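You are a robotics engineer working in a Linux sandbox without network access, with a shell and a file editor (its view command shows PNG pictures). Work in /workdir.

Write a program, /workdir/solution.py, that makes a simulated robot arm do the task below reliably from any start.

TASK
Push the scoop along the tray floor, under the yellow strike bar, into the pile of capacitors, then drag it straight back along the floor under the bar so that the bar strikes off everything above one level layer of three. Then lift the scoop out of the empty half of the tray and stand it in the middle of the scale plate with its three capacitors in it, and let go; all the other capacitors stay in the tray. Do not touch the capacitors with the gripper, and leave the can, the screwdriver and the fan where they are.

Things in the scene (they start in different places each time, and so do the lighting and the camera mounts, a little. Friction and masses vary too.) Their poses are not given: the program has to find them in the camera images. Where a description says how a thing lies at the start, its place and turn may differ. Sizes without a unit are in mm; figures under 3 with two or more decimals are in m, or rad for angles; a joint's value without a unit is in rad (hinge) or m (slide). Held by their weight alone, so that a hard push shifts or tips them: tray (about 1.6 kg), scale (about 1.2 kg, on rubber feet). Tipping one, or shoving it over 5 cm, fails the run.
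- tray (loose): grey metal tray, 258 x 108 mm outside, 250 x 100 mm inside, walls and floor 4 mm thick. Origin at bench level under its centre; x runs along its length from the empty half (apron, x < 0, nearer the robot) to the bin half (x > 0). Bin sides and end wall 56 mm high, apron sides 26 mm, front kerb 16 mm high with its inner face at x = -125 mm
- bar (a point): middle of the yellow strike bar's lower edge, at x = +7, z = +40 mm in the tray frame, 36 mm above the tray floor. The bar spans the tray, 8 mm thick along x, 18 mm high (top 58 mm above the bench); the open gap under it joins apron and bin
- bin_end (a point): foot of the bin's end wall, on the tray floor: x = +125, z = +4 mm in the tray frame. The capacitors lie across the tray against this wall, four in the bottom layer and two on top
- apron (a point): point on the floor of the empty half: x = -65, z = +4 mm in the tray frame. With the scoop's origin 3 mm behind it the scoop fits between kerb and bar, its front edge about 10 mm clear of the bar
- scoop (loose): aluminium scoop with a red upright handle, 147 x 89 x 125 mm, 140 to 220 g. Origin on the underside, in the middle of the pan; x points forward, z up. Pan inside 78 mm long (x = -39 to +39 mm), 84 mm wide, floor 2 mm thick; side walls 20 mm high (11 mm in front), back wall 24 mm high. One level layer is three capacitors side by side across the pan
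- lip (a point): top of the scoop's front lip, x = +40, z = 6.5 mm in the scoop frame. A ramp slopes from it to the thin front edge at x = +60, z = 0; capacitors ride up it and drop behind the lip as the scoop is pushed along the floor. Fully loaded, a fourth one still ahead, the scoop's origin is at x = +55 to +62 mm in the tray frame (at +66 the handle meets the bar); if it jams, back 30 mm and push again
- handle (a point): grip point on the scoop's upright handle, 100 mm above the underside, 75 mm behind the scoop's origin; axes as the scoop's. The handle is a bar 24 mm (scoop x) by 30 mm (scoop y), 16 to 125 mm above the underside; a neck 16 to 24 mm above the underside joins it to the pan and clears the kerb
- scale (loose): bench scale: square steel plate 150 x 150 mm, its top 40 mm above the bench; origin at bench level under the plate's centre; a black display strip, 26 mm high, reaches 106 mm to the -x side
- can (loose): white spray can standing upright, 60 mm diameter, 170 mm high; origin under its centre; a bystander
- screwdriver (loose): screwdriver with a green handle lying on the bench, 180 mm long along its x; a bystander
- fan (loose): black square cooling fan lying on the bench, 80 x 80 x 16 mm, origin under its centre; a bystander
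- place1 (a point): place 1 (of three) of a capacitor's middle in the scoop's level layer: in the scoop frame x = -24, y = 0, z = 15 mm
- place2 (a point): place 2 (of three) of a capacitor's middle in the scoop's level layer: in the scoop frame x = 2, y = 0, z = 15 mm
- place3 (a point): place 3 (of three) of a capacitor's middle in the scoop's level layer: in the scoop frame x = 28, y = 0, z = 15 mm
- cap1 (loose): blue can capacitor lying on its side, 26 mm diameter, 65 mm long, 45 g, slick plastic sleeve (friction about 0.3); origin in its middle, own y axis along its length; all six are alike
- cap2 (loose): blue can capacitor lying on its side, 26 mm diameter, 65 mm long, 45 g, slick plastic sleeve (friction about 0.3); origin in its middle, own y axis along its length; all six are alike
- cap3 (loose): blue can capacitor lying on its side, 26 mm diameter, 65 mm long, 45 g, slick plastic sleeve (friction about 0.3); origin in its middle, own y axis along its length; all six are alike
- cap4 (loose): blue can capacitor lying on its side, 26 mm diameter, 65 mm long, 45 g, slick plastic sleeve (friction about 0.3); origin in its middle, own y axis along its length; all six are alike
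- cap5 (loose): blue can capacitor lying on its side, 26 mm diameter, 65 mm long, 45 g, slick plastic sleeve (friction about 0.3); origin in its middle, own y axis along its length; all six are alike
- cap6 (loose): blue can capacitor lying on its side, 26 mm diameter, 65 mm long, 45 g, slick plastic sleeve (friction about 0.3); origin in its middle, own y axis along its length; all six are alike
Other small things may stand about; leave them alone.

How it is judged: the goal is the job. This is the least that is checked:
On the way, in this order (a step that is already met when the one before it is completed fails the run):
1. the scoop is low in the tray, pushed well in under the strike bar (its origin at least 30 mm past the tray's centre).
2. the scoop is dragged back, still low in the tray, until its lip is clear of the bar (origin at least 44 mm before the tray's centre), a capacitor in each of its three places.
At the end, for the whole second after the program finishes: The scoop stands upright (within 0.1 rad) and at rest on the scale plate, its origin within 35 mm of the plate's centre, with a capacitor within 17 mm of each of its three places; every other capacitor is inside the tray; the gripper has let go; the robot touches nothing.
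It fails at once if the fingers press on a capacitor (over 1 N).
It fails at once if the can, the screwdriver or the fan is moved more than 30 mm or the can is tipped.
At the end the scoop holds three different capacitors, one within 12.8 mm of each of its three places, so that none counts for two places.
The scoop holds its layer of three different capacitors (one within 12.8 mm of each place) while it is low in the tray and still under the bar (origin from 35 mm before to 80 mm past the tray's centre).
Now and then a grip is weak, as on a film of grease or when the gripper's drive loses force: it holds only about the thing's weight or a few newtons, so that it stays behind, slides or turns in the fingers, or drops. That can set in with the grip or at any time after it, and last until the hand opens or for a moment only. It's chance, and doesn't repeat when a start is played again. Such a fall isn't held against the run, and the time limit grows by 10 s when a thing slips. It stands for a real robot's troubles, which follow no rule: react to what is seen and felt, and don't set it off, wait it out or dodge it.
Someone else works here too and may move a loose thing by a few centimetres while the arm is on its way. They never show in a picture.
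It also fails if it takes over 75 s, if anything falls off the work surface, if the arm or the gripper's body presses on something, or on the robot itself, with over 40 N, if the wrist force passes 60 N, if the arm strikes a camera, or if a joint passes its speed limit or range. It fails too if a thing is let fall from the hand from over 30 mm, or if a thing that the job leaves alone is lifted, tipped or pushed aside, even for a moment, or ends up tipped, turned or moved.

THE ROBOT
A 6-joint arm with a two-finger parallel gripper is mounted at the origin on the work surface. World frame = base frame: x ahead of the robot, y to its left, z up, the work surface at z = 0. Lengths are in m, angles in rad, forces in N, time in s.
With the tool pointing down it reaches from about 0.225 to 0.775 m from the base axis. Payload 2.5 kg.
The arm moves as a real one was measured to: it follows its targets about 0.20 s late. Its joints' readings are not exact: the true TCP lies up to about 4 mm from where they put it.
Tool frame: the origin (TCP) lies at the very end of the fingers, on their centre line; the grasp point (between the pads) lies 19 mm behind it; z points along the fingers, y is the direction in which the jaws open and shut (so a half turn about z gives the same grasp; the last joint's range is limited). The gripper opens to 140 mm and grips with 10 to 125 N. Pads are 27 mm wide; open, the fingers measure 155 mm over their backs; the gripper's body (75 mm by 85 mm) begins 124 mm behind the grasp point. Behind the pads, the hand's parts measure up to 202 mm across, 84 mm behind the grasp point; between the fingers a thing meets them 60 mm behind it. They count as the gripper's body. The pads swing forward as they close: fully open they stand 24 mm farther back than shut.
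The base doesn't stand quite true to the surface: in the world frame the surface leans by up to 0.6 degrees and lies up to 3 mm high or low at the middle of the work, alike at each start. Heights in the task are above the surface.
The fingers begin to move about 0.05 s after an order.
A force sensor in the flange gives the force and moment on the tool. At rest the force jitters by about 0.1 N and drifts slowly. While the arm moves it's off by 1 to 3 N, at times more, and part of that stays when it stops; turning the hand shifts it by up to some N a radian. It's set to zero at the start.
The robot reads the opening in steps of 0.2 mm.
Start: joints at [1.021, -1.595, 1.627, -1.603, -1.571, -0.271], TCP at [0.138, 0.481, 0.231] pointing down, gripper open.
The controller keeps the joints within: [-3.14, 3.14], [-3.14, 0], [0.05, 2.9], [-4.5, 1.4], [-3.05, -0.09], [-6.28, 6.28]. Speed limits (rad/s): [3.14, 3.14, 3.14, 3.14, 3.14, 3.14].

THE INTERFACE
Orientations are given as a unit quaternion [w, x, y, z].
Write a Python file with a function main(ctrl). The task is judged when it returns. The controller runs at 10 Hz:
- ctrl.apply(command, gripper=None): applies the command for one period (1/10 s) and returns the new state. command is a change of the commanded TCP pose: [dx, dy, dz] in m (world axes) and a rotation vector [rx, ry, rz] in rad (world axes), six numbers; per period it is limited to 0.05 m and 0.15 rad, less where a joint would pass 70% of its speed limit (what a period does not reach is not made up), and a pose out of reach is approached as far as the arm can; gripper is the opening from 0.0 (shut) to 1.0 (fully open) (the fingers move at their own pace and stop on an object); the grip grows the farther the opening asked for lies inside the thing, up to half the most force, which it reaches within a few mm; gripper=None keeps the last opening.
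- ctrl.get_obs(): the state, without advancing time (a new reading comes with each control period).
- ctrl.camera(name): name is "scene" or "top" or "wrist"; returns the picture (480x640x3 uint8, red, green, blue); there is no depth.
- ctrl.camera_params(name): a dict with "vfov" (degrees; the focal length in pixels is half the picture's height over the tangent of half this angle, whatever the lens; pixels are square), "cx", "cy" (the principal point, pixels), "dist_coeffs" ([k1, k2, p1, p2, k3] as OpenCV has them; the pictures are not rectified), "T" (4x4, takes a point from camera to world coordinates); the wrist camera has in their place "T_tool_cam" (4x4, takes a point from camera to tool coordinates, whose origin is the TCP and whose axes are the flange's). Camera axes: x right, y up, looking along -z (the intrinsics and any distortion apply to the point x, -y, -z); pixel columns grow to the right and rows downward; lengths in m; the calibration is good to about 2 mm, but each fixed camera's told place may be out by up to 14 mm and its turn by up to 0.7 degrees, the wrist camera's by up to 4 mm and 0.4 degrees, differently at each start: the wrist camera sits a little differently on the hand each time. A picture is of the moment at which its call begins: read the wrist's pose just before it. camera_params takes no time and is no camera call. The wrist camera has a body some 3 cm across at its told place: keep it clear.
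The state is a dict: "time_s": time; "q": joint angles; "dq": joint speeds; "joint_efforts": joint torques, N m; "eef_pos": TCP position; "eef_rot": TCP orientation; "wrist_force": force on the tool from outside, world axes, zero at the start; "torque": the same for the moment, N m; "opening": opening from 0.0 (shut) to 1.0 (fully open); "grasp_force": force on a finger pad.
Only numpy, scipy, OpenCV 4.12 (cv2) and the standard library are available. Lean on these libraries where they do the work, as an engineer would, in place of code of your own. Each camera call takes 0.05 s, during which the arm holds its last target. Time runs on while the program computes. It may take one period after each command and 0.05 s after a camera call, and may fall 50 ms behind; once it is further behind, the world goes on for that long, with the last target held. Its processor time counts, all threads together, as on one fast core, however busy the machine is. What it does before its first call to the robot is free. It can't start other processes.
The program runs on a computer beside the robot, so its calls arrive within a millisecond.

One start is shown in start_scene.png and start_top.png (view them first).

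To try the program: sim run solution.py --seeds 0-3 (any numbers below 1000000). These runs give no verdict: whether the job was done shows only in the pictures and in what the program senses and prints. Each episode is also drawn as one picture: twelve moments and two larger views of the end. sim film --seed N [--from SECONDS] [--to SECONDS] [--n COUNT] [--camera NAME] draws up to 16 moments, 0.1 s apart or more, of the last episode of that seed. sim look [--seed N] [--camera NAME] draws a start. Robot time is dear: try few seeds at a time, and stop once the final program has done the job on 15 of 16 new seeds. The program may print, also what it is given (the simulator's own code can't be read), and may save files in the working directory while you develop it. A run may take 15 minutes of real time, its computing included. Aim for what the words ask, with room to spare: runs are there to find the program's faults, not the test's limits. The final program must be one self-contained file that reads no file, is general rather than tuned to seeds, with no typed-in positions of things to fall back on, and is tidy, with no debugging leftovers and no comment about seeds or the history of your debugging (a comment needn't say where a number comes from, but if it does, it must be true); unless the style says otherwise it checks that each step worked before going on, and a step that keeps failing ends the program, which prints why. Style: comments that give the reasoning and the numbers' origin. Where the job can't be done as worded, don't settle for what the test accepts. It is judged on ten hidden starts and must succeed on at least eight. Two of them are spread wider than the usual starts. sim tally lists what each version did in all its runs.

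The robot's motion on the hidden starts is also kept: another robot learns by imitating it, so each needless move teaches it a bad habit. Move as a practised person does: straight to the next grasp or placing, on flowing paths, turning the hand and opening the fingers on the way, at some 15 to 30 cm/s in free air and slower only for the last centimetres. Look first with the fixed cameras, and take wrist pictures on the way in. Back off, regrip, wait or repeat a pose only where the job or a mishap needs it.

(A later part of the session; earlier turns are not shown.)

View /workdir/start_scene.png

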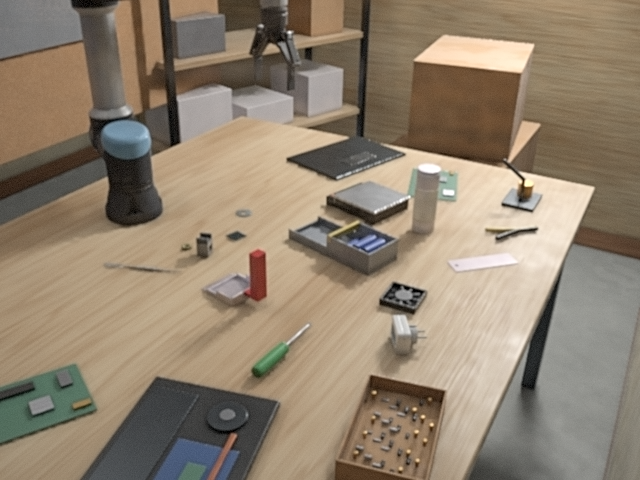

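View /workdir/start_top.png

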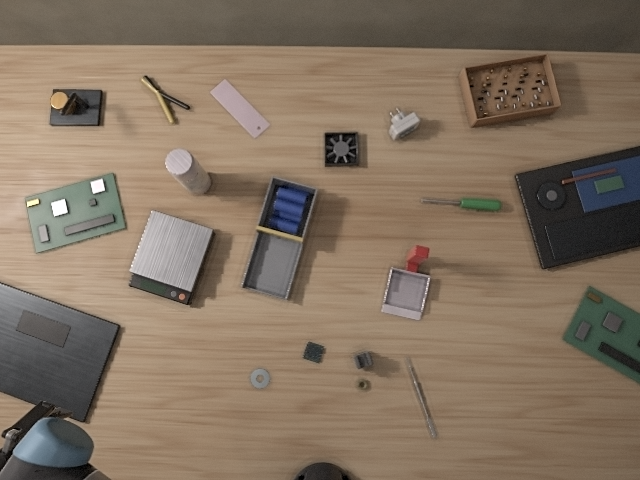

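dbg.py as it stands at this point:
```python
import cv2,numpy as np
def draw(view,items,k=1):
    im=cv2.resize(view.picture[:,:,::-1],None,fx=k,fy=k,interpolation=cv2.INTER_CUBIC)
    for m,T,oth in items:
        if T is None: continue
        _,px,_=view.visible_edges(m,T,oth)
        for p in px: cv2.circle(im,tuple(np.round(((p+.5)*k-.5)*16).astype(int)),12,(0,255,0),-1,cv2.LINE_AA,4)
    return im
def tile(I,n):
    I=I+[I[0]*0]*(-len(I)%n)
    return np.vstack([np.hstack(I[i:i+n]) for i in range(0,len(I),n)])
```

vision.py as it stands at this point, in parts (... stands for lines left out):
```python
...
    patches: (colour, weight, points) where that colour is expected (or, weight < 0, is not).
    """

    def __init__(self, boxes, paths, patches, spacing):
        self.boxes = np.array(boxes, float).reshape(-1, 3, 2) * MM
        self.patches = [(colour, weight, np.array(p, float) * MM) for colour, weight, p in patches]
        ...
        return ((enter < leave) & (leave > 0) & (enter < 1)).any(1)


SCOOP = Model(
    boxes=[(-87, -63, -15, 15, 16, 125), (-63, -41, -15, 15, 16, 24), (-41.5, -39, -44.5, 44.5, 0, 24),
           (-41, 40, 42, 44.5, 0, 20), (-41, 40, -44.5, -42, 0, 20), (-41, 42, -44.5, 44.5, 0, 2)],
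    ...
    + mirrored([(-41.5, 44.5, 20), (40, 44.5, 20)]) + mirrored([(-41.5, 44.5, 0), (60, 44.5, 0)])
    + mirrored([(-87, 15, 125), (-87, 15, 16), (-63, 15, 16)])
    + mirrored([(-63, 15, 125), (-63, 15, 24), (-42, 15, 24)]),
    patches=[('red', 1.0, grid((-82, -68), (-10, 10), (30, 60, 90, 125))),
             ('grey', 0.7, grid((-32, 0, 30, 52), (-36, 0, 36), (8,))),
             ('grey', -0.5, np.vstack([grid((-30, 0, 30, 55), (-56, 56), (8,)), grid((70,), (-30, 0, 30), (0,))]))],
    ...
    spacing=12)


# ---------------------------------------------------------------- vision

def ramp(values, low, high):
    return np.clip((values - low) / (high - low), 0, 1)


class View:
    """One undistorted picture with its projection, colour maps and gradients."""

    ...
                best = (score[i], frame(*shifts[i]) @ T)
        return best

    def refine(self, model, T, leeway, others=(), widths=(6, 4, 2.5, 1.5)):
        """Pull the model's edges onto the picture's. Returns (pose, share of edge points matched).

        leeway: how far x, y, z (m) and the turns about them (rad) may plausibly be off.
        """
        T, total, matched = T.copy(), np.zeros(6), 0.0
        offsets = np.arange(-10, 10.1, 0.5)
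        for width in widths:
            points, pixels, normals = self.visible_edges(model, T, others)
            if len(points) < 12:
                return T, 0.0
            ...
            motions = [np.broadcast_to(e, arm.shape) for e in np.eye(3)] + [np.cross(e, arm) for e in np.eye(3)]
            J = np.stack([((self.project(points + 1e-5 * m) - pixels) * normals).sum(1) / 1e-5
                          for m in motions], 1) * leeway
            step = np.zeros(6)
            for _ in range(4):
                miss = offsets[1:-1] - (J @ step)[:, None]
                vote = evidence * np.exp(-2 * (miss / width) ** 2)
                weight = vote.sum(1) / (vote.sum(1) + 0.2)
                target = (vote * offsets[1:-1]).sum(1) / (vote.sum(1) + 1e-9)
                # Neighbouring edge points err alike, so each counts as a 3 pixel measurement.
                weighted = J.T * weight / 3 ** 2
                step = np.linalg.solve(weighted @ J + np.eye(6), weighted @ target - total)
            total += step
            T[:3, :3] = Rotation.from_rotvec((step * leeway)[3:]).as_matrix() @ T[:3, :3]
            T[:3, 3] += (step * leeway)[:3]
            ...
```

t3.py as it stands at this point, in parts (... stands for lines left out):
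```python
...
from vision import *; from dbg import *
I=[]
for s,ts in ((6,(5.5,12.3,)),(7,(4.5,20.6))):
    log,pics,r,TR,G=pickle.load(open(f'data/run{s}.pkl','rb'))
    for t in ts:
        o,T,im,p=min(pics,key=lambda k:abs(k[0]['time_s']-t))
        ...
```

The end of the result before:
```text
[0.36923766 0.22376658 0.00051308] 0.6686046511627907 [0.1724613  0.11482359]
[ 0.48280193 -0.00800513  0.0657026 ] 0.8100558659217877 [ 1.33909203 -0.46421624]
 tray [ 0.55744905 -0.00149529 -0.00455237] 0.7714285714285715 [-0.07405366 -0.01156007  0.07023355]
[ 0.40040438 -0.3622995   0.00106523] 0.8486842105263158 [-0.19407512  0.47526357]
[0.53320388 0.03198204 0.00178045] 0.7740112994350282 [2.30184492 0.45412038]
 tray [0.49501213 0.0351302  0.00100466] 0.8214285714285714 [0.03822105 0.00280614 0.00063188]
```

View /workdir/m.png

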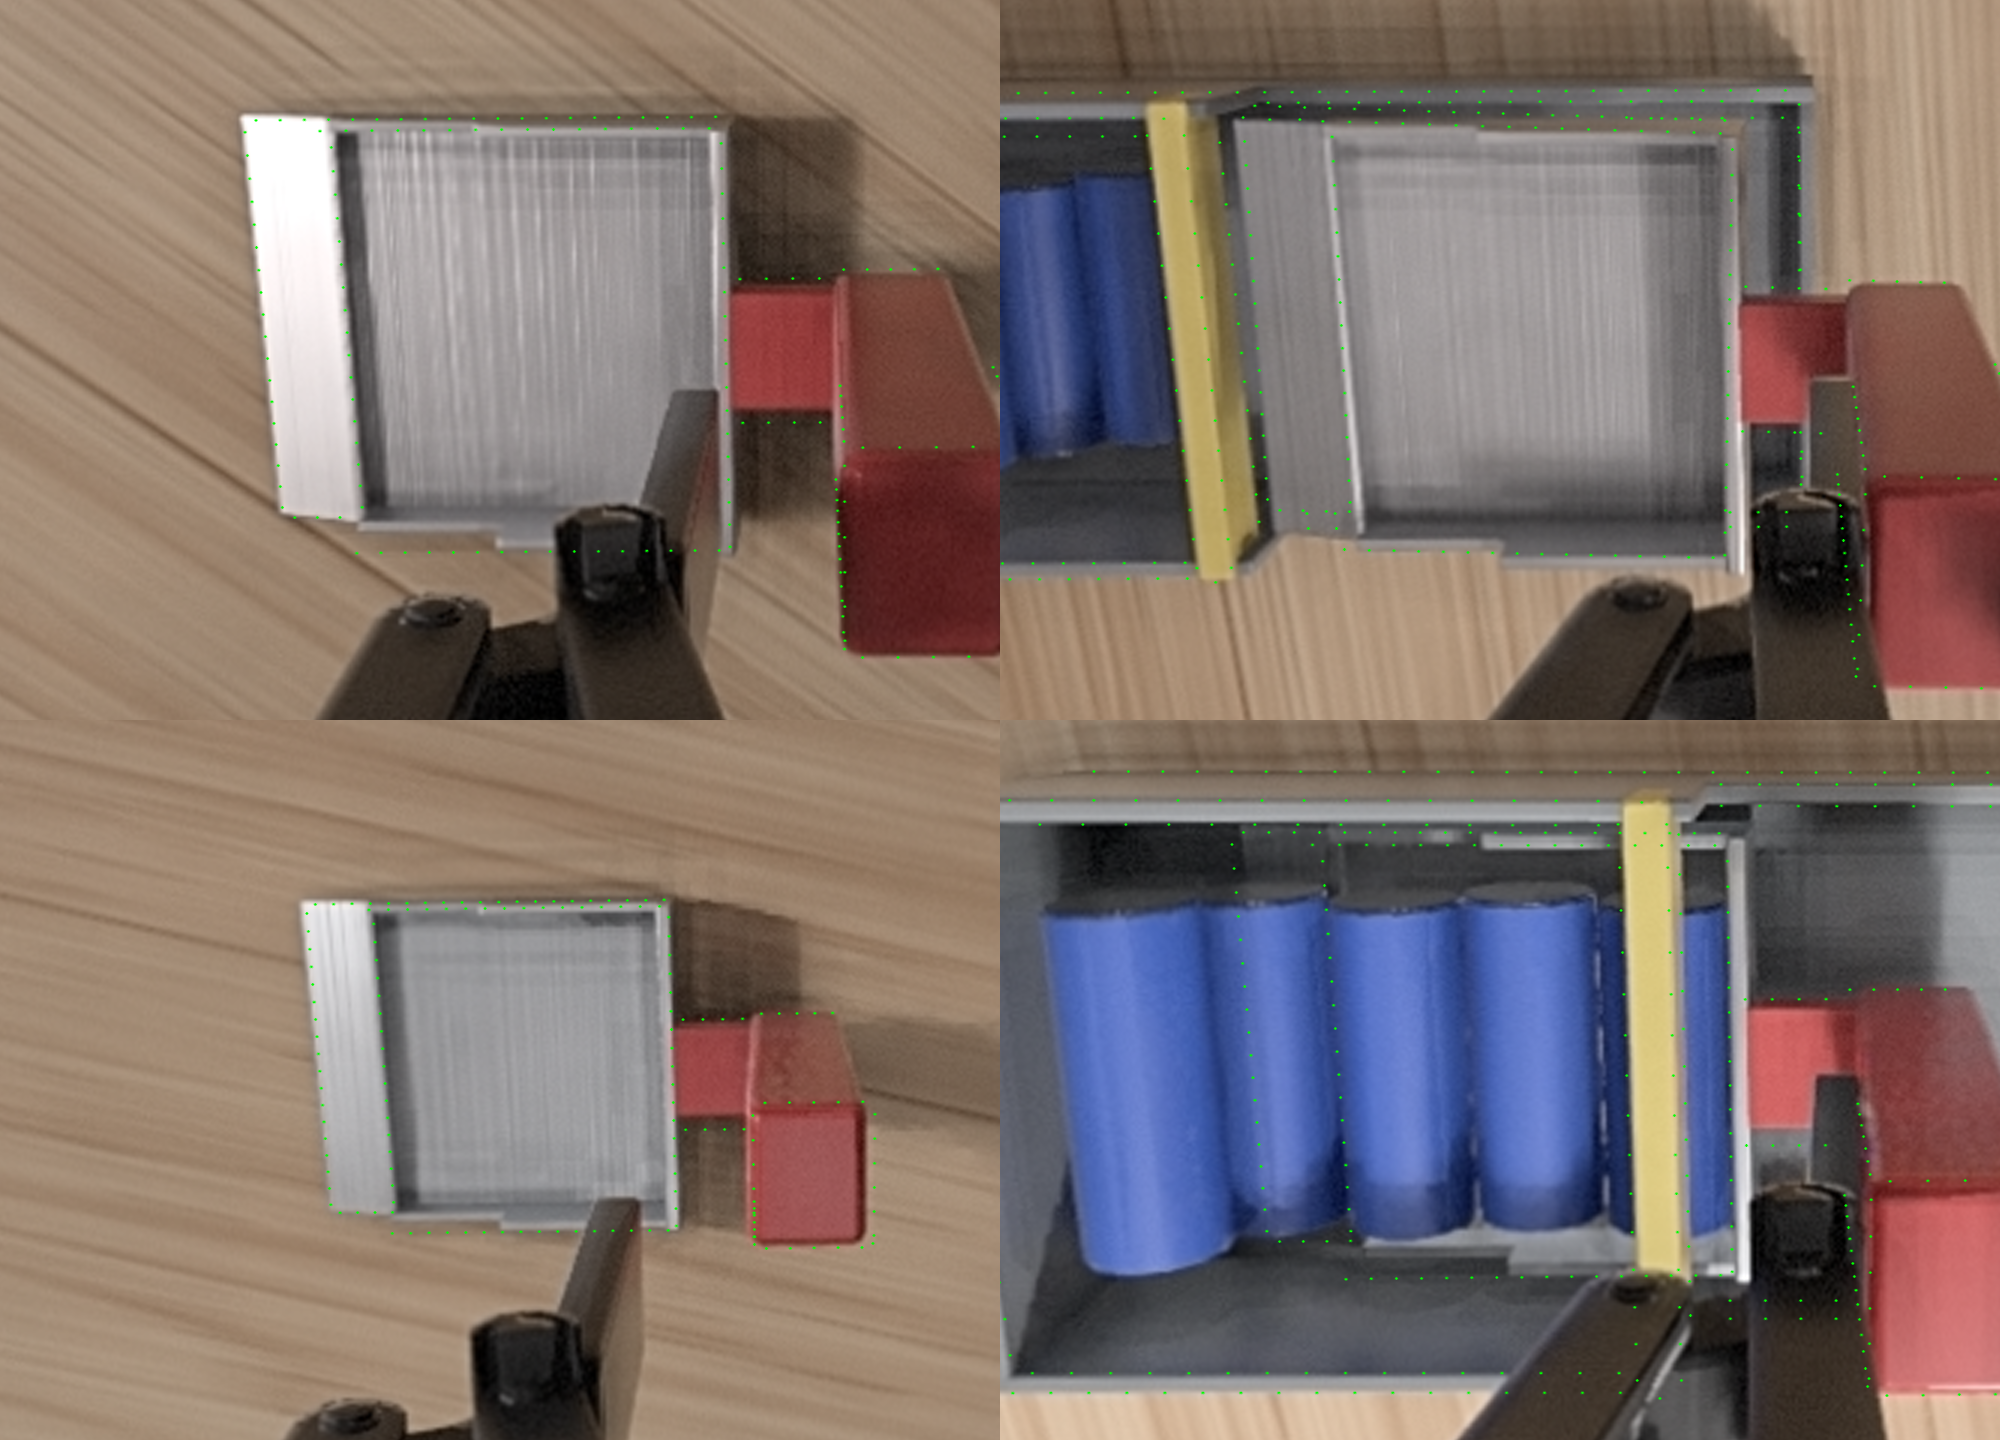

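```bash
cd /workdir; python3 - <<'E'
s=open('vision.py').read()
a=s.index("SCOOP = Model("); b=s.index("    patches=[('red'")
s=s[:a]+'''# Sizes are the task's; the neck's width and the step in the side walls were read off wrist pictures.
SCOOP = Model(
    boxes=[(-87, -63, -15, 15, 16, 125), (-63, -41, -12, 12, 16, 24), (-41.5, -39, -44.5, 44.5, 0, 24),
           (-41, 9, 42, 44.5, 0, 20), (-41, 9, -44.5, -42, 0, 20), (9, 40, 42, 44.5, 0, 11),
           (9, 40, -44.5, -42, 0, 11), (-41, 54, -44.5, 44.5, 0, 2)],
    paths=[rectangle(-87, -63, 15, 125), [(40, -44.5, 6.5), (60, -44.5, 0), (60, 44.5, 0), (40, 44.5, 6.5)],
           [(40, -42, 6.5), (40, 42, 6.5)], [(-41.5, -44.5, 24), (-41.5, 44.5, 24)], [(-39, -44.5, 24), (-39, 44.5, 24)]]
    + mirrored([(-39, 44.5, 20), (9, 44.5, 20)]) + mirrored([(9, 44.5, 11), (40, 44.5, 11)])
    + mirrored([(-39, 42, 20), (9, 42, 20)]) + mirrored([(-41.5, 44.5, 0), (40, 44.5, 0)])
    + mirrored([(-87, 15, 125), (-87, 15, 16), (-63, 15, 16), (-63, 15, 125)])
    + mirrored([(-63, 12, 24), (-42, 12, 24)]),
'''+s[b:]
s=s.replace('''

# ---------------------------------------------------------------- vision''','''

def fingers(opening):
    """The fingers in the tool frame, as far as they block the wrist camera's view."""
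    h = 70 * opening
    side = [(-15, 15, h, h + 10, -80, 0), (-20, 20, h - 2, h + 40, -135, -58), (-22, 22, 0, h + 60, -220, -105)]
    return Model(side + [(x0, x1, -y1, -y0, z0, z1) for x0, x1, y0, y1, z0, z1 in side])


# ---------------------------------------------------------------- vision''')
s=s.replace("def __init__(self, boxes, paths, patches, spacing):","def __init__(self, boxes, paths=(), patches=(), spacing=1):")
s=s.replace("widths=(6, 4, 2.5, 1.5)","widths=(2.5, 2, 1.5)")
s=s.replace("for width in widths:\n","for n, width in enumerate(widths):\n")
s=s.replace("offsets = np.arange(-10, 10.1, 0.5)","offsets = np.arange(-14, 14.1, 0.5)")
s=s.replace('''            step = np.zeros(6)
''','''            step = np.zeros(6)
            if n == 0:
                # A wall's two rims lie only 4 mm apart, so try every small shift before descending.
                trials = np.zeros((len(NUDGES), 6))
                trials[:, [0, 1, 2, 5]] = NUDGES
                trials = np.divide(trials, leeway, out=np.zeros_like(trials), where=leeway > 0)
                column = np.rint((trials @ J.T - offsets[1]) * 2).astype(int).clip(0, slope.shape[1] - 1)
                wide = ndimage.gaussian_filter1d(ndimage.maximum_filter1d(evidence, 3, axis=1), 1.2, axis=1)
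                step = trials[np.argmax(wide[np.arange(len(J)), column].sum(1) - 0.3 * (trials ** 2).sum(1))]
''')
s=s.replace('''class View:''','''NUDGES = np.array(list(itertools.product(np.arange(-4, 5) * 1.2 * MM, np.arange(-4, 5) * 1.2 * MM,
                                         (-4 * MM, 0, 4 * MM), np.radians([-1.6, -0.8, 0, 0.8, 1.6]))))


class View:''')
open('vision.py','w').write(s)
E
cat > t3.py <<'E'
import pickle,sys,numpy as np,cv2,time
from vision import *; from dbg import *
np.set_printoptions(precision=1,suppress=True)
I=[]
ST=np.array([.01,.01,.004,.004,.004,.05]); H=np.array([.004,.004,.004,.006,.006,.02])
for s,ts in ((6,(5.5,12.3,)),(7,(4.5,20.6))):
    log,pics,r,TR,G=pickle.load(open(f'data/run{s}.pkl','rb'))
    sel=[min(pics,key=lambda k:abs(k[0]['time_s']-t))[0]['time_s'] for t in ts]
    for o,T,im,p in pics:
        t=o['time_s']
        im=cv2.imdecode(im,1); t0=time.process_time()
        v=View('wrist',im,p,T@p['T_tool_cam']); hand=[(fingers(o['opening']),T)]
        it=[]; out='%d %.1f '%(s,t)
        if t<6 or t>32:
            sc,S=v.search(SCOOP,turned(r['scoop'][0],np.radians(np.arange(-16,17,4))),.06,.005,hand)
            S,m=v.refine(SCOOP,S,ST,hand); out+='scoop %s %.1f s%.2f m%.2f n%d'%(S[:3,3]*1e3,np.degrees(yaw_of(S)),sc,m,len(v.visible_edges(SCOOP,S,hand)[0]))
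        else:
            S,m=v.refine(SCOOP,T@G,H,hand); g=np.linalg.inv(T)@S;out+='G %s %.1f m%.2f'%(g[:3,3]*1e3,np.degrees(yaw_of(g)),m)
        it.append((SCOOP,S,hand))
        if 7<t<33:
            M,k=(TRAY,'tray') if t<26 else (SCALE,'scale'); oth=hand+[(SCOOP,S)]
            sc,X=v.search(M,turned(r[k][0],np.radians(np.arange(-15,16,3))),.06,.005,oth)
            X,m=v.refine(M,X,ST,oth); out+=' | %s %s %.1f s%.2f m%.2f n%d rel %s'%(k,X[:3,3]*1e3,np.degrees(yaw_of(X)),sc,m,len(v.visible_edges(M,X,oth)[0]),(np.linalg.inv(X)@S)[:3,3]*1e3); it.append((M,X,oth))
        print(out,'%.0fms'%((time.process_time()-t0)*1e3))
        if t in sel:
            c=v.project(carry(S,[[0,0,.03]]))[0]
            x0=int(np.clip(c[0]-170,0,300))*3;y0=int(np.clip(c[1]-120,0,240))*3
            I.append(draw(v,it,3)[y0:y0+720,x0:x0+1000])
cv2.imwrite('m.png',tile(I,2))
E
OMP_NUM_THREADS=1 python3 t3.py
```

View /workdir/m.png

```text
6 0.6 scoop [365.  217.6   0. ] 111.1 s-inf m0.00 n8 23ms
6 1.0 scoop [382.7 224.8  -0.4] 143.1 s1.78 m0.63 n27 27ms
6 1.5 scoop [370.6 226.3  -0.8] 127.2 s2.62 m0.89 n92 32ms
6 1.9 scoop [370.5 225.6  -0.9] 127.2 s3.21 m0.75 n174 39ms
6 2.4 scoop [370.1 225.   -1.4] 126.6 s3.15 m0.78 n231 46ms
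6 2.8 scoop [369.5 224.8  -1.9] 126.7 s3.10 m0.79 n213 43ms
6 3.3 scoop [369.3 224.7  -0.6] 126.7 s3.16 m0.82 n186 37ms
6 3.7 scoop [368.9 224.7  -1.3] 126.7 s3.20 m0.83 n180 37ms
6 4.0 scoop [368.9 224.7  -1.2] 126.7 s3.18 m0.82 n180 37ms
6 4.4 scoop [369.5 224.4   0.4] 126.7 s3.19 m0.79 n180 37ms
6 4.9 scoop [370.3 224.2   1.9] 126.9 s3.15 m0.81 n182 40ms
6 5.3 scoop [370.5 223.9   2.1] 126.8 s3.10 m0.81 n159 38ms
6 5.7 scoop [370.6 223.9   2.2] 126.9 s3.10 m0.81 n157 39ms
6 6.0 G [  0.5 -75.7  70.1] -90.2 m0.72 15ms
6 6.4 G [  0.5 -75.7  70.1] -90.2 m0.77 15ms
6 6.7 G [  0.5 -75.6  70.2] -90.1 m0.74 17ms
6 6.9 G [  0.5 -75.7  70. ] -90.1 m0.77 14ms
6 7.3 G [  0.7 -74.2  68.1] -89.6 m0.70 | tray [558.1  -9.8  -0.5] -4.5 s1.65 m1.00 n38 rel [-205.4  218.    13.6] 37ms
6 7.8 G [  0.5 -74.4  68.7] -89.5 m0.79 | tray [547.8  -8.2  -0.2] -4.2 s1.76 m1.00 n50 rel [-193.8  218.2   54.6] 39ms
6 8.2 G [  0.5 -74.2  68.5] -89.5 m0.81 | tray [559.5  -8.1   1.1] -4.2 s2.04 m0.97 n69 rel [-205.4  217.2   79. ] 41ms
6 8.9 G [  0.3 -75.8  70.6] -90.0 m0.70 | tray [553.8  -7.7   1.2] -4.2 s2.17 m0.97 n86 rel [-197.5  216.7   78.2] 43ms
6 9.3 G [  0.5 -74.9  68.9] -89.6 m0.86 | tray [553.2  -7.1   2.1] -4.2 s3.04 m0.99 n130 rel [-176.2  204.6   78.8] 50ms
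6 9.8 G [  0.5 -74.5  69.2] -90.1 m0.88 | tray [553.   -6.9   1.7] -4.2 s1.99 m0.96 n101 rel [-140.6  173.4   79. ] 44ms
6 10.2 G [  0.6 -74.3  67.7] -89.6 m0.86 | tray [556.2  -6.    0.4] -3.6 s2.44 m0.87 n92 rel [-105.2  118.7   81.8] 44ms
6 10.7 G [  0.8 -74.7  67.6] -89.5 m0.88 | tray [553.3  -5.5   3.2] -3.9 s3.29 m0.98 n123 rel [-79.9  53.2  79.1] 55ms
6 11.1 G [  0.4 -76.7  72.5] -89.7 m0.79 | tray [553.7  -5.3   3.5] -3.7 s3.32 m0.90 n171 rel [-72.    5.5  73.8] 60ms
6 11.6 G [  0.3 -77.5  74. ] -89.5 m0.82 | tray [557.6   1.4  -3.6] -4.0 s3.48 m0.76 n157 rel [-74.4 -15.3  79.5] 59ms
6 11.7 G [  0.3 -77.5  73.9] -89.5 m0.83 | tray [557.6   1.3  -3.7] -4.0 s3.50 m0.77 n157 rel [-74.4 -15.5  79.6] 62ms
6 12.2 G [  0.3 -77.4  74.2] -89.6 m0.85 | tray [553.6  -5.4   3.5] -3.8 s3.47 m0.85 n170 rel [-69.9  -6.7  63. ] 63ms
6 12.6 G [  0.6 -75.5  69.5] -90.0 m0.77 | tray [553.7  -5.5   3. ] -3.8 s3.41 m0.96 n164 rel [-68.6  -0.7  34.1] 60ms
6 13.1 G [  0.2 -77.5  74.6] -89.6 m0.82 | tray [553.5  -5.6   3.5] -3.8 s3.37 m0.87 n158 rel [-64.6   3.6   7.8] 56ms
6 13.3 G [  0.1 -77.6  74.8] -89.7 m0.82 | tray [553.4  -5.8   3.6] -3.9 s3.38 m0.91 n157 rel [-64.4   3.9   6.6] 59ms
6 13.8 G [  0.2 -77.5  74.5] -89.7 m0.77 | tray [556.8  -3.1  -2.2] -2.7 s3.31 m0.84 n158 rel [-67.5   0.5  11.1] 57ms
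6 15.7 G [  0.8 -74.9  66.4] -89.5 m0.86 | tray [556.4  -3.   -2. ] -2.8 s3.28 m0.74 n149 rel [-68.4  -1.2  11.2] 56ms
6 16.2 G [  0.7 -75.8  69.2] -90.1 m0.81 | tray [556.6  -3.   -1.9] -2.9 s3.29 m0.77 n147 rel [-68.6  -1.    9.2] 54ms
6 16.8 G [  0.9 -74.7  67.5] -89.4 m0.84 | tray [556.9  -2.8  -2.9] -2.7 s3.30 m0.78 n149 rel [-62.3  -1.4  12. ] 55ms
6 17.3 G [  0.4 -74.6  71.5] -89.9 m0.78 | tray [548.2  -0.6  -0.3] -2.9 s3.26 m0.72 n148 rel [-29.4  -3.2   5.5] 59ms
6 17.7 G [  0.4 -74.5  72. ] -89.6 m0.72 | tray [553.2  -5.9   3.2] -3.6 s3.22 m0.85 n156 rel [-22.2   1.5   1.5] 60ms
6 18.2 G [  0.5 -71.9  72. ] -88.7 m0.70 | tray [553.2  -5.8   3. ] -3.7 s3.33 m0.97 n161 rel [-12.7   1.3   1.8] 61ms
6 18.6 G [  0.6 -75.4  68.2] -89.7 m0.74 | tray [552.9  -5.8   1.9] -3.8 s3.35 m0.83 n159 rel [3.  1.3 6.8] 64ms
6 19.1 G [  0.5 -76.   68. ] -89.5 m0.81 | tray [554.3  -5.5  -4.6] -3.8 s3.16 m0.88 n170 rel [14.5  1.  13.5] 62ms
6 19.5 G [  0.3 -78.3  69.9] -89.3 m0.70 | tray [557.2  -6.6   4.2] -3.8 s3.11 m0.81 n175 rel [25.6  2.2  2.8] 64ms
6 20.0 G [  0.  -76.1  71.1] -89.1 m0.72 | tray [558.4  -6.1  -3.5] -3.6 s3.02 m0.88 n181 rel [34.   1.6  9.4] 66ms
6 20.4 G [  0.  -76.1  71.2] -89.1 m0.72 | tray [573.4  -7.9   4.3] -3.3 s3.01 m0.85 n183 rel [31.   2.3  1.6] 66ms
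6 21.0 G [  0.4 -78.6  67.2] -89.8 m0.78 | tray [580.7  -8.4   4.3] -3.3 s3.05 m0.93 n181 rel [37.3  2.   5.6] 66ms
6 21.4 G [  0.3 -76.4  68.5] -89.5 m0.77 | tray [583.3  -8.3   0.6] -3.3 s3.10 m0.84 n183 rel [30.2  1.8  8. ] 67ms
6 21.9 G [  0.2 -76.1  70.7] -89.0 m0.74 | tray [580.3  -8.1   3.2] -3.2 s3.16 m0.92 n163 rel [16.1  2.   3. ] 64ms
6 22.3 G [ -0.6 -78.2  73.9] -89.9 m0.71 | tray [582.7  -7.3  -3.9] -3.2 s3.24 m0.95 n162 rel [-10.8   2.1   6.8] 61ms
6 22.8 G [  0.1 -78.1  69.5] -89.6 m0.71 | tray [583.6  -7.4  -3.5] -3.3 s3.38 m0.87 n153 rel [-42.3   1.7  10.6] 60ms
6 23.2 G [  0.1 -75.7  69.4] -89.4 m0.78 | tray [584.7  -7.5  -3.4] -3.3 s3.32 m0.86 n155 rel [-73.6   1.8  10.6] 56ms
6 23.7 G [  0.1 -75.7  69.1] -89.7 m0.74 | tray [575.5  -6.6   3.1] -2.5 s3.40 m0.91 n148 rel [-82.3   2.5   4.7] 54ms
6 24.1 G [  0.  -75.7  69.3] -89.6 m0.76 | tray [575.   -6.   -4.2] -2.6 s3.43 m0.87 n151 rel [-86.7   2.1  11.8] 54ms
6 24.2 G [ -0.  -81.3  71.3] -89.3 m0.63 | tray [575.   -6.   -4.3] -2.6 s3.44 m0.86 n151 rel [-81.2   2.1   9.9] 55ms
6 24.6 G [ -3.2 -78.5  75.1] -90.1 m0.73 | tray [570.2  -5.9   3.1] -2.4 s3.48 m0.89 n152 rel [-79.5   5.8   5.6] 56ms
6 25.1 G [  0.  -75.   68.3] -89.7 m0.82 | tray [570.2  -5.9   3.6] -2.3 s3.48 m0.87 n156 rel [-83.4   2.7  40.9] 57ms
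6 25.5 G [  0.  -75.2  68.6] -89.7 m0.82 | tray [574.4  -5.5  -4.9] -2.6 s3.33 m0.88 n169 rel [-87.4   1.8  77. ] 60ms
6 25.9 G [ -0.1 -80.6  69.6] -89.7 m0.67 | tray [570.1  -5.7   3.9] -2.4 s3.33 m0.90 n167 rel [-77.8   2.6  72.6] 60ms
6 26.3 G [  0.2 -74.9  67.9] -89.7 m0.84 | scale [ 394.1 -314.3    0. ] -13.5 s-inf m0.00 n0 rel [ 16.3 318.7  78.4] 17ms
6 26.8 G [ -0.1 -80.5  68.8] -89.8 m0.60 | scale [ 394.1 -314.3    0. ] -13.5 s-inf m0.00 n0 rel [ 19.8 277.8  77.5] 18ms
6 27.2 G [ -0.7 -77.8  74.4] -89.9 m0.80 | scale [ 399.  -309.5   -1. ] 1.6 s2.27 m0.92 n36 rel [ 62.9 194.7  72.9] 33ms
6 27.7 G [ -0.7 -77.8  74.6] -89.9 m0.76 | scale [ 398.7 -309.1   -0.1] 1.7 s2.03 m0.90 n68 rel [ 39.7 120.8  71.9] 37ms
6 28.1 G [ -0.9 -77.9  74.9] -89.8 m0.73 | scale [ 398.3 -308.5    1.1] 1.5 s2.08 m0.88 n77 rel [17.7 53.4 70.3] 43ms
6 28.6 G [ -0.9 -77.9  75.1] -89.9 m0.76 | scale [ 398.2 -308.1    1.3] 1.3 s2.40 m0.91 n78 rel [ 2.6  7.6 70. ] 41ms
6 29.0 G [ -0.9 -77.9  75.1] -89.9 m0.76 | scale [ 398.1 -308.     1.6] 1.5 s2.51 m0.91 n67 rel [-1.4 -4.7 69.6] 41ms
6 29.1 G [ -0.2 -74.7  69.1] -89.9 m0.90 | scale [ 398.2 -308.1    1.4] 1.5 s2.51 m0.85 n67 rel [-4.6 -5.5 75.8] 42ms
6 29.5 G [ -0.9 -77.8  75. ] -89.8 m0.76 | scale [ 398.2 -307.9    1.3] 1.4 s2.53 m0.86 n66 rel [-1.7 -5.2 62.7] 40ms
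6 30.0 G [ -0.9 -77.8  75. ] -89.9 m0.76 | scale [ 398.  -308.     1.8] 1.5 s2.46 m0.88 n65 rel [-1.5 -4.9 48.4] 40ms
6 31.8 G [  0.3 -78.2  69.6] -90.1 m0.69 | scale [ 398.  -307.9    1.4] 1.5 s2.54 m0.86 n64 rel [-1.  -6.5 40.7] 40ms
6 32.3 scoop [365.  217.6   0. ] 111.1 s-inf m0.00 n0 | scale [ 398.  -307.9    1.5] 1.4 s2.43 m0.81 n80 rel [-20.1 526.1  -1.4] 32ms
6 32.7 scoop [365.  217.6   0. ] 111.1 s-inf m0.00 n0 | scale [ 397.8 -307.9    1.7] 1.6 s2.42 m0.76 n84 rel [-18.2 526.2  -1.7] 32ms
6 33.2 scoop [365.  217.6   0. ] 111.1 s-inf m0.00 n0 7ms
6 33.6 scoop [365.  217.6   0. ] 111.1 s-inf m0.00 n0 8ms
6 33.7 scoop [365.  217.6   0. ] 111.1 s-inf m0.00 n0 10ms
7 0.6 scoop [ 403.8 -364.1    0. ] 87.1 s-inf m0.00 n0 12ms
7 1.0 scoop [ 403.8 -364.1    0. ] 87.1 s-inf m0.00 n0 7ms
7 1.5 scoop [ 403.8 -364.1    0. ] 87.1 s-inf m0.00 n0 10ms
7 1.9 scoop [ 403.8 -364.1    0. ] 87.1 s-inf m0.00 n0 8ms
7 2.4 scoop [ 404.6 -362.9    0.3] 104.1 s2.19 m1.00 n49 26ms
7 2.8 scoop [ 402.6 -362.4   -0.7] 104.1 s3.13 m0.77 n235 46ms
7 3.3 scoop [ 401.8 -362.2    2.5] 104.3 s3.12 m0.86 n195 40ms
7 3.7 scoop [ 401.2 -361.9    1.2] 104.2 s3.11 m0.83 n182 38ms
7 4.0 scoop [ 401.3 -362.     1.4] 104.3 s3.11 m0.86 n181 39ms
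7 4.4 scoop [ 401.3 -362.     1.5] 104.1 s3.13 m0.83 n182 40ms
7 4.9 scoop [ 399.  -362.    -0.1] 105.2 s3.06 m0.73 n172 44ms
7 5.3 scoop [ 401.5 -361.6    1.5] 103.9 s3.03 m0.76 n158 39ms
7 5.7 scoop [ 401.8 -362.1    2.9] 104.1 s3.00 m0.75 n157 43ms
7 6.0 G [  0.6 -75.3  68.2] -89.8 m0.80 15ms
7 6.4 G [  0.7 -75.3  67.9] -89.6 m0.78 20ms
7 6.7 G [  0.6 -75.3  68.1] -89.7 m0.85 16ms
7 6.9 G [  0.6 -75.3  67.9] -89.6 m0.81 16ms
7 7.3 G [  0.5 -75.4  68.6] -89.8 m0.77 | tray [487.7  29.4   0. ] -24.2 s-inf m0.00 n0 rel [  80.8 -391.9   12.6] 19ms
7 7.8 G [  0.4 -75.6  69.3] -90.0 m0.79 | tray [487.7  29.4   0. ] -24.2 s-inf m0.00 n0 rel [  80.9 -392.    53.7] 18ms
7 8.2 G [  0.4 -75.5  69.2] -90.0 m0.79 | tray [487.7  29.4   0. ] -24.2 s-inf m0.00 n0 rel [  80.9 -392.    79.4] 18ms
7 8.9 G [  0.5 -75.5  69.2] -90.1 m0.81 | tray [487.7  29.4   0. ] -24.2 s-inf m0.00 n0 rel [  77.  -378.8   80.6] 18ms
7 9.3 G [  0.5 -75.6  68.4] -89.4 m0.82 | tray [487.7  29.4   0. ] -24.2 s-inf m0.00 n0 rel [  59.9 -315.7   81.8] 18ms
7 9.8 G [  0.5 -75.4  68.2] -90.0 m0.79 | tray [492.5  35.8   0.5] -8.6 s1.90 m1.00 n59 rel [ -29.8 -233.3   81.6] 39ms
7 10.2 G [  0.1 -75.5  69.8] -90.4 m0.78 | tray [489.8  37.3   0.6] -8.8 s3.16 m0.88 n105 rel [ -31.  -141.5   79.8] 56ms
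7 10.7 G [  0.6 -75.5  66.7] -89.7 m0.85 | tray [491.7  37.6   0.8] -9.1 s2.78 m0.80 n80 rel [-46.5 -68.6  82.3] 59ms
7 11.1 G [  0.5 -75.4  67.3] -89.6 m0.91 | tray [494.6  36.4  -1.8] -7.5 s3.28 m0.76 n136 rel [-67.9 -19.2  84.4] 63ms
7 11.6 G [ -0.1 -78.7  74.1] -90.0 m0.83 | tray [493.4  38.2   0. ] -9.8 s3.44 m0.83 n174 rel [-68.4 -10.6  75.7] 61ms
7 11.7 G [  0.7 -75.6  66.8] -89.6 m0.94 | tray [492.8  37.1   0.7] -8.9 s3.45 m0.77 n175 rel [-71.4  -8.7  82.2] 65ms
7 12.2 G [ -0.1 -78.6  74.4] -89.9 m0.80 | tray [492.7  37.    0.5] -8.9 s3.43 m0.87 n171 rel [-67.7  -6.5  65.7] 65ms
7 12.6 G [  0.7 -75.6  67.1] -89.4 m0.88 | tray [492.7  36.8   0.5] -8.9 s3.41 m0.93 n166 rel [-69.2  -2.1  38.9] 61ms
7 13.1 G [  0.8 -75.3  66.6] -89.5 m0.89 | tray [492.9  36.7   0.4] -8.9 s3.45 m0.92 n158 rel [-69.    0.8  18.9] 64ms
7 13.3 G [  0.8 -75.4  66.8] -89.5 m0.88 | tray [492.9  36.6   0.5] -9.0 s3.49 m0.94 n158 rel [-68.8   1.   17.6] 63ms
7 13.8 G [  0.9 -75.4  66.5] -89.5 m0.93 | tray [493.   36.7   0.3] -8.9 s3.44 m0.93 n158 rel [-68.9  -1.1  16.6] 62ms
7 16.3 G [  2.1 -79.4  72.6] -89.9 m0.76 | tray [492.5  36.4   0.6] -9.0 s3.43 m0.89 n136 rel [-63.1  -2.8  -1.8] 58ms
7 16.8 G [  0.9 -75.7  65.4] -89.6 m0.91 | tray [492.3  36.4   1.1] -9.1 s3.47 m0.91 n144 rel [-67.4  -1.6   5.8] 61ms
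7 17.4 G [  0.8 -75.5  66.1] -89.4 m0.94 | tray [493.9  43.    0.1] -9.1 s3.46 m0.76 n131 rel [-60.4  -8.4   6.2] 58ms
7 17.9 G [  0.7 -75.6  66.6] -89.4 m0.88 | tray [493.9  42.8  -0.1] -9.2 s3.40 m0.78 n139 rel [-36.2  -8.1   6. ] 62ms
7 18.3 G [ -2.6 -73.1  73.1] -90.0 m0.70 | tray [492.6  36.1   0.4] -8.9 s3.36 m0.89 n148 rel [-25.9   2.2  -0.9] 61ms
7 18.8 G [  2.3 -76.   74.4] -89.7 m0.77 | tray [492.6  36.2   0.3] -8.9 s3.40 m0.94 n155 rel [-11.   -2.8  -2. ] 61ms
7 19.2 G [  0.6 -73.   66.3] -89.6 m0.77 | tray [492.4  36.2  -0. ] -8.9 s3.33 m0.91 n158 rel [-1.8 -1.   6.4] 63ms
7 19.7 G [  0.  -75.5  69. ] -90.3 m0.74 | tray [492.3  36.1  -0.2] -8.9 s3.18 m0.91 n157 rel [12.9 -0.3  4. ] 65ms
7 20.1 G [  0.3 -75.8  66.6] -89.6 m0.77 | tray [492.5  35.5   1.2] -8.9 s3.15 m0.86 n173 rel [24.9 -0.1  5. ] 68ms
7 20.6 G [ -0.4 -79.9  68. ] -89.5 m0.82 | tray [495.6  38.4   1. ] -8.7 s3.03 m0.76 n176 rel [37.7 -2.9  3.4] 68ms
7 21.0 G [ -0.4 -79.9  67.8] -89.6 m0.80 | tray [507.5  35.2   1. ] -9.9 s3.07 m0.82 n177 rel [37.5 -0.8  3.7] 70ms
7 21.6 G [ -0.2 -76.4  66.7] -89.7 m0.75 | tray [518.2  31.6   1.4] -8.9 s3.02 m0.87 n179 rel [34.2  0.3  4.5] 67ms
7 22.0 G [ -0.5 -79.8  68.5] -89.7 m0.74 | tray [518.3  31.5   1.3] -8.9 s3.02 m0.89 n179 rel [35.   0.5  2.8] 69ms
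7 22.5 G [ -0.4 -79.7  68.2] -89.7 m0.77 | tray [518.1  32.1  -0.1] -8.8 s3.00 m0.84 n158 rel [18.4 -0.1  4.5] 68ms
7 22.9 G [  1.9 -80.   74.5] -89.7 m0.69 | tray [522.6  31.    2.7] -9.0 s3.31 m0.81 n151 rel [-12.6  -2.   -4.8] 65ms
7 23.4 G [  0.  -76.   66.6] -89.7 m0.84 | tray [521.7  39.   -4.5] -9.2 s3.32 m0.81 n132 rel [-44.9  -8.   10.1] 61ms
7 23.8 G [  2.1 -76.2  68.4] -90.1 m0.81 | tray [512.9  37.1  -2. ] -6.9 s3.30 m0.68 n138 rel [-64.2  -4.4   5.7] 57ms
7 24.3 G [  1.7 -79.8  72.4] -90.3 m0.75 | tray [513.4  33.8   0.7] -8.7 s3.34 m0.86 n133 rel [-79.1  -2.8  -0.4] 59ms
7 24.7 G [ -0.  -76.2  66.7] -89.8 m0.79 | tray [508.4  34.5   0.6] -8.7 s3.30 m0.87 n134 rel [-82.7  -1.    5.3] 59ms
7 24.8 G [ -0.  -76.4  66.8] -89.7 m0.85 | tray [508.4  34.7   0.6] -8.7 s3.30 m0.91 n133 rel [-82.6  -1.1   5.2] 59ms
7 25.2 G [ -0.  -76.1  66. ] -89.9 m0.85 | tray [511.9  37.1  -4.9] -8.7 s3.34 m0.82 n142 rel [-86.2  -4.   18.6] 59ms
7 25.7 G [ -0.4 -76.5  68.1] -89.8 m0.75 | tray [508.5  35.    0.4] -8.5 s3.39 m0.96 n156 rel [-83.3  -0.7  40.1] 62ms
7 26.1 G [ -0.4 -76.4  67.9] -89.8 m0.87 | scale [532.1 304.8   0. ] -24.8 s-inf m0.00 n0 rel [  11.9 -278.9   68.6] 20ms
7 26.5 G [ -0.4 -76.3  67.6] -89.8 m0.87 | scale [532.1 304.8   0. ] -24.8 s-inf m0.00 n0 rel [  11.6 -278.9   74.3] 19ms
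7 26.9 G [ -0.4 -76.3  67.5] -89.9 m0.86 | scale [532.1 304.8   0. ] -24.8 s-inf m0.00 n0 rel [  11.3 -271.7   74.5] 21ms
7 27.4 G [ -0.2 -76.2  66.9] -90.0 m0.88 | scale [532.1 304.8   0. ] -24.8 s-inf m0.00 n0 rel [  10.2 -235.9   75.2] 22ms
7 27.8 G [ -0.4 -76.2  67.1] -90.0 m0.84 | scale [532.1 304.8   0. ] -24.8 s-inf m0.00 n0 rel [   8.1 -178.    75.1] 24ms
7 28.3 G [ -0.4 -76.3  67.1] -89.8 m0.87 | scale [537.1 314.8   0. ] -9.8 s2.42 m0.00 n11 rel [ -26.7 -120.3   75.1] 31ms
7 28.7 G [ -0.4 -76.2  67.2] -90.0 m0.82 | scale [545.2 301.2  -1.6] -17.9 s1.88 m0.48 n31 rel [-16.7 -52.3  76.6] 43ms
7 29.2 G [ -0.4 -76.3  67.6] -89.9 m0.89 | scale [539.3 313.6  -1.5] -9.9 s1.99 m1.00 n60 rel [ -6.9 -20.8  75.9] 43ms
7 29.6 G [ -0.4 -76.3  67.8] -89.9 m0.82 | scale [539.4 313.3  -1.9] -10.3 s2.28 m0.98 n65 rel [-4.8 -9.7 76. ] 42ms
7 29.7 G [ -0.3 -76.1  67.4] -89.9 m0.85 | scale [539.4 313.5  -1.7] -9.9 s2.22 m0.92 n65 rel [-4.8 -9.9 76.2] 40ms
7 30.1 G [ -0.2 -76.2  67.3] -89.9 m0.85 | scale [539.2 313.3  -1.7] -10.0 s2.22 m0.95 n65 rel [-4.6 -9.6 69. ] 44ms
7 30.6 G [ -0.2 -76.1  67. ] -89.8 m0.82 | scale [539.5 313.2  -1.6] -9.8 s2.10 m0.92 n63 rel [-5.1 -9.5 55.4] 41ms
7 32.6 scoop [ 403.8 -364.1    0. ] 87.1 s-inf m0.00 n0 | scale [539.4 313.3  -1.6] -10.0 s2.22 m0.79 n80 rel [ -16.1 -690.7    1.7] 34ms
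7 33.1 scoop [ 403.8 -364.1    0. ] 87.1 s-inf m0.00 n0 7ms
7 33.5 scoop [ 403.8 -364.1    0. ] 87.1 s-inf m0.00 n0 7ms
7 34.0 scoop [ 403.8 -364.1    0. ] 87.1 s-inf m0.00 n0 8ms
7 34.4 scoop [ 403.8 -364.1    0. ] 87.1 s-inf m0.00 n0 7ms
7 34.5 scoop [ 403.8 -364.1    0. ] 87.1 s-inf m0.00 n0 7ms
```

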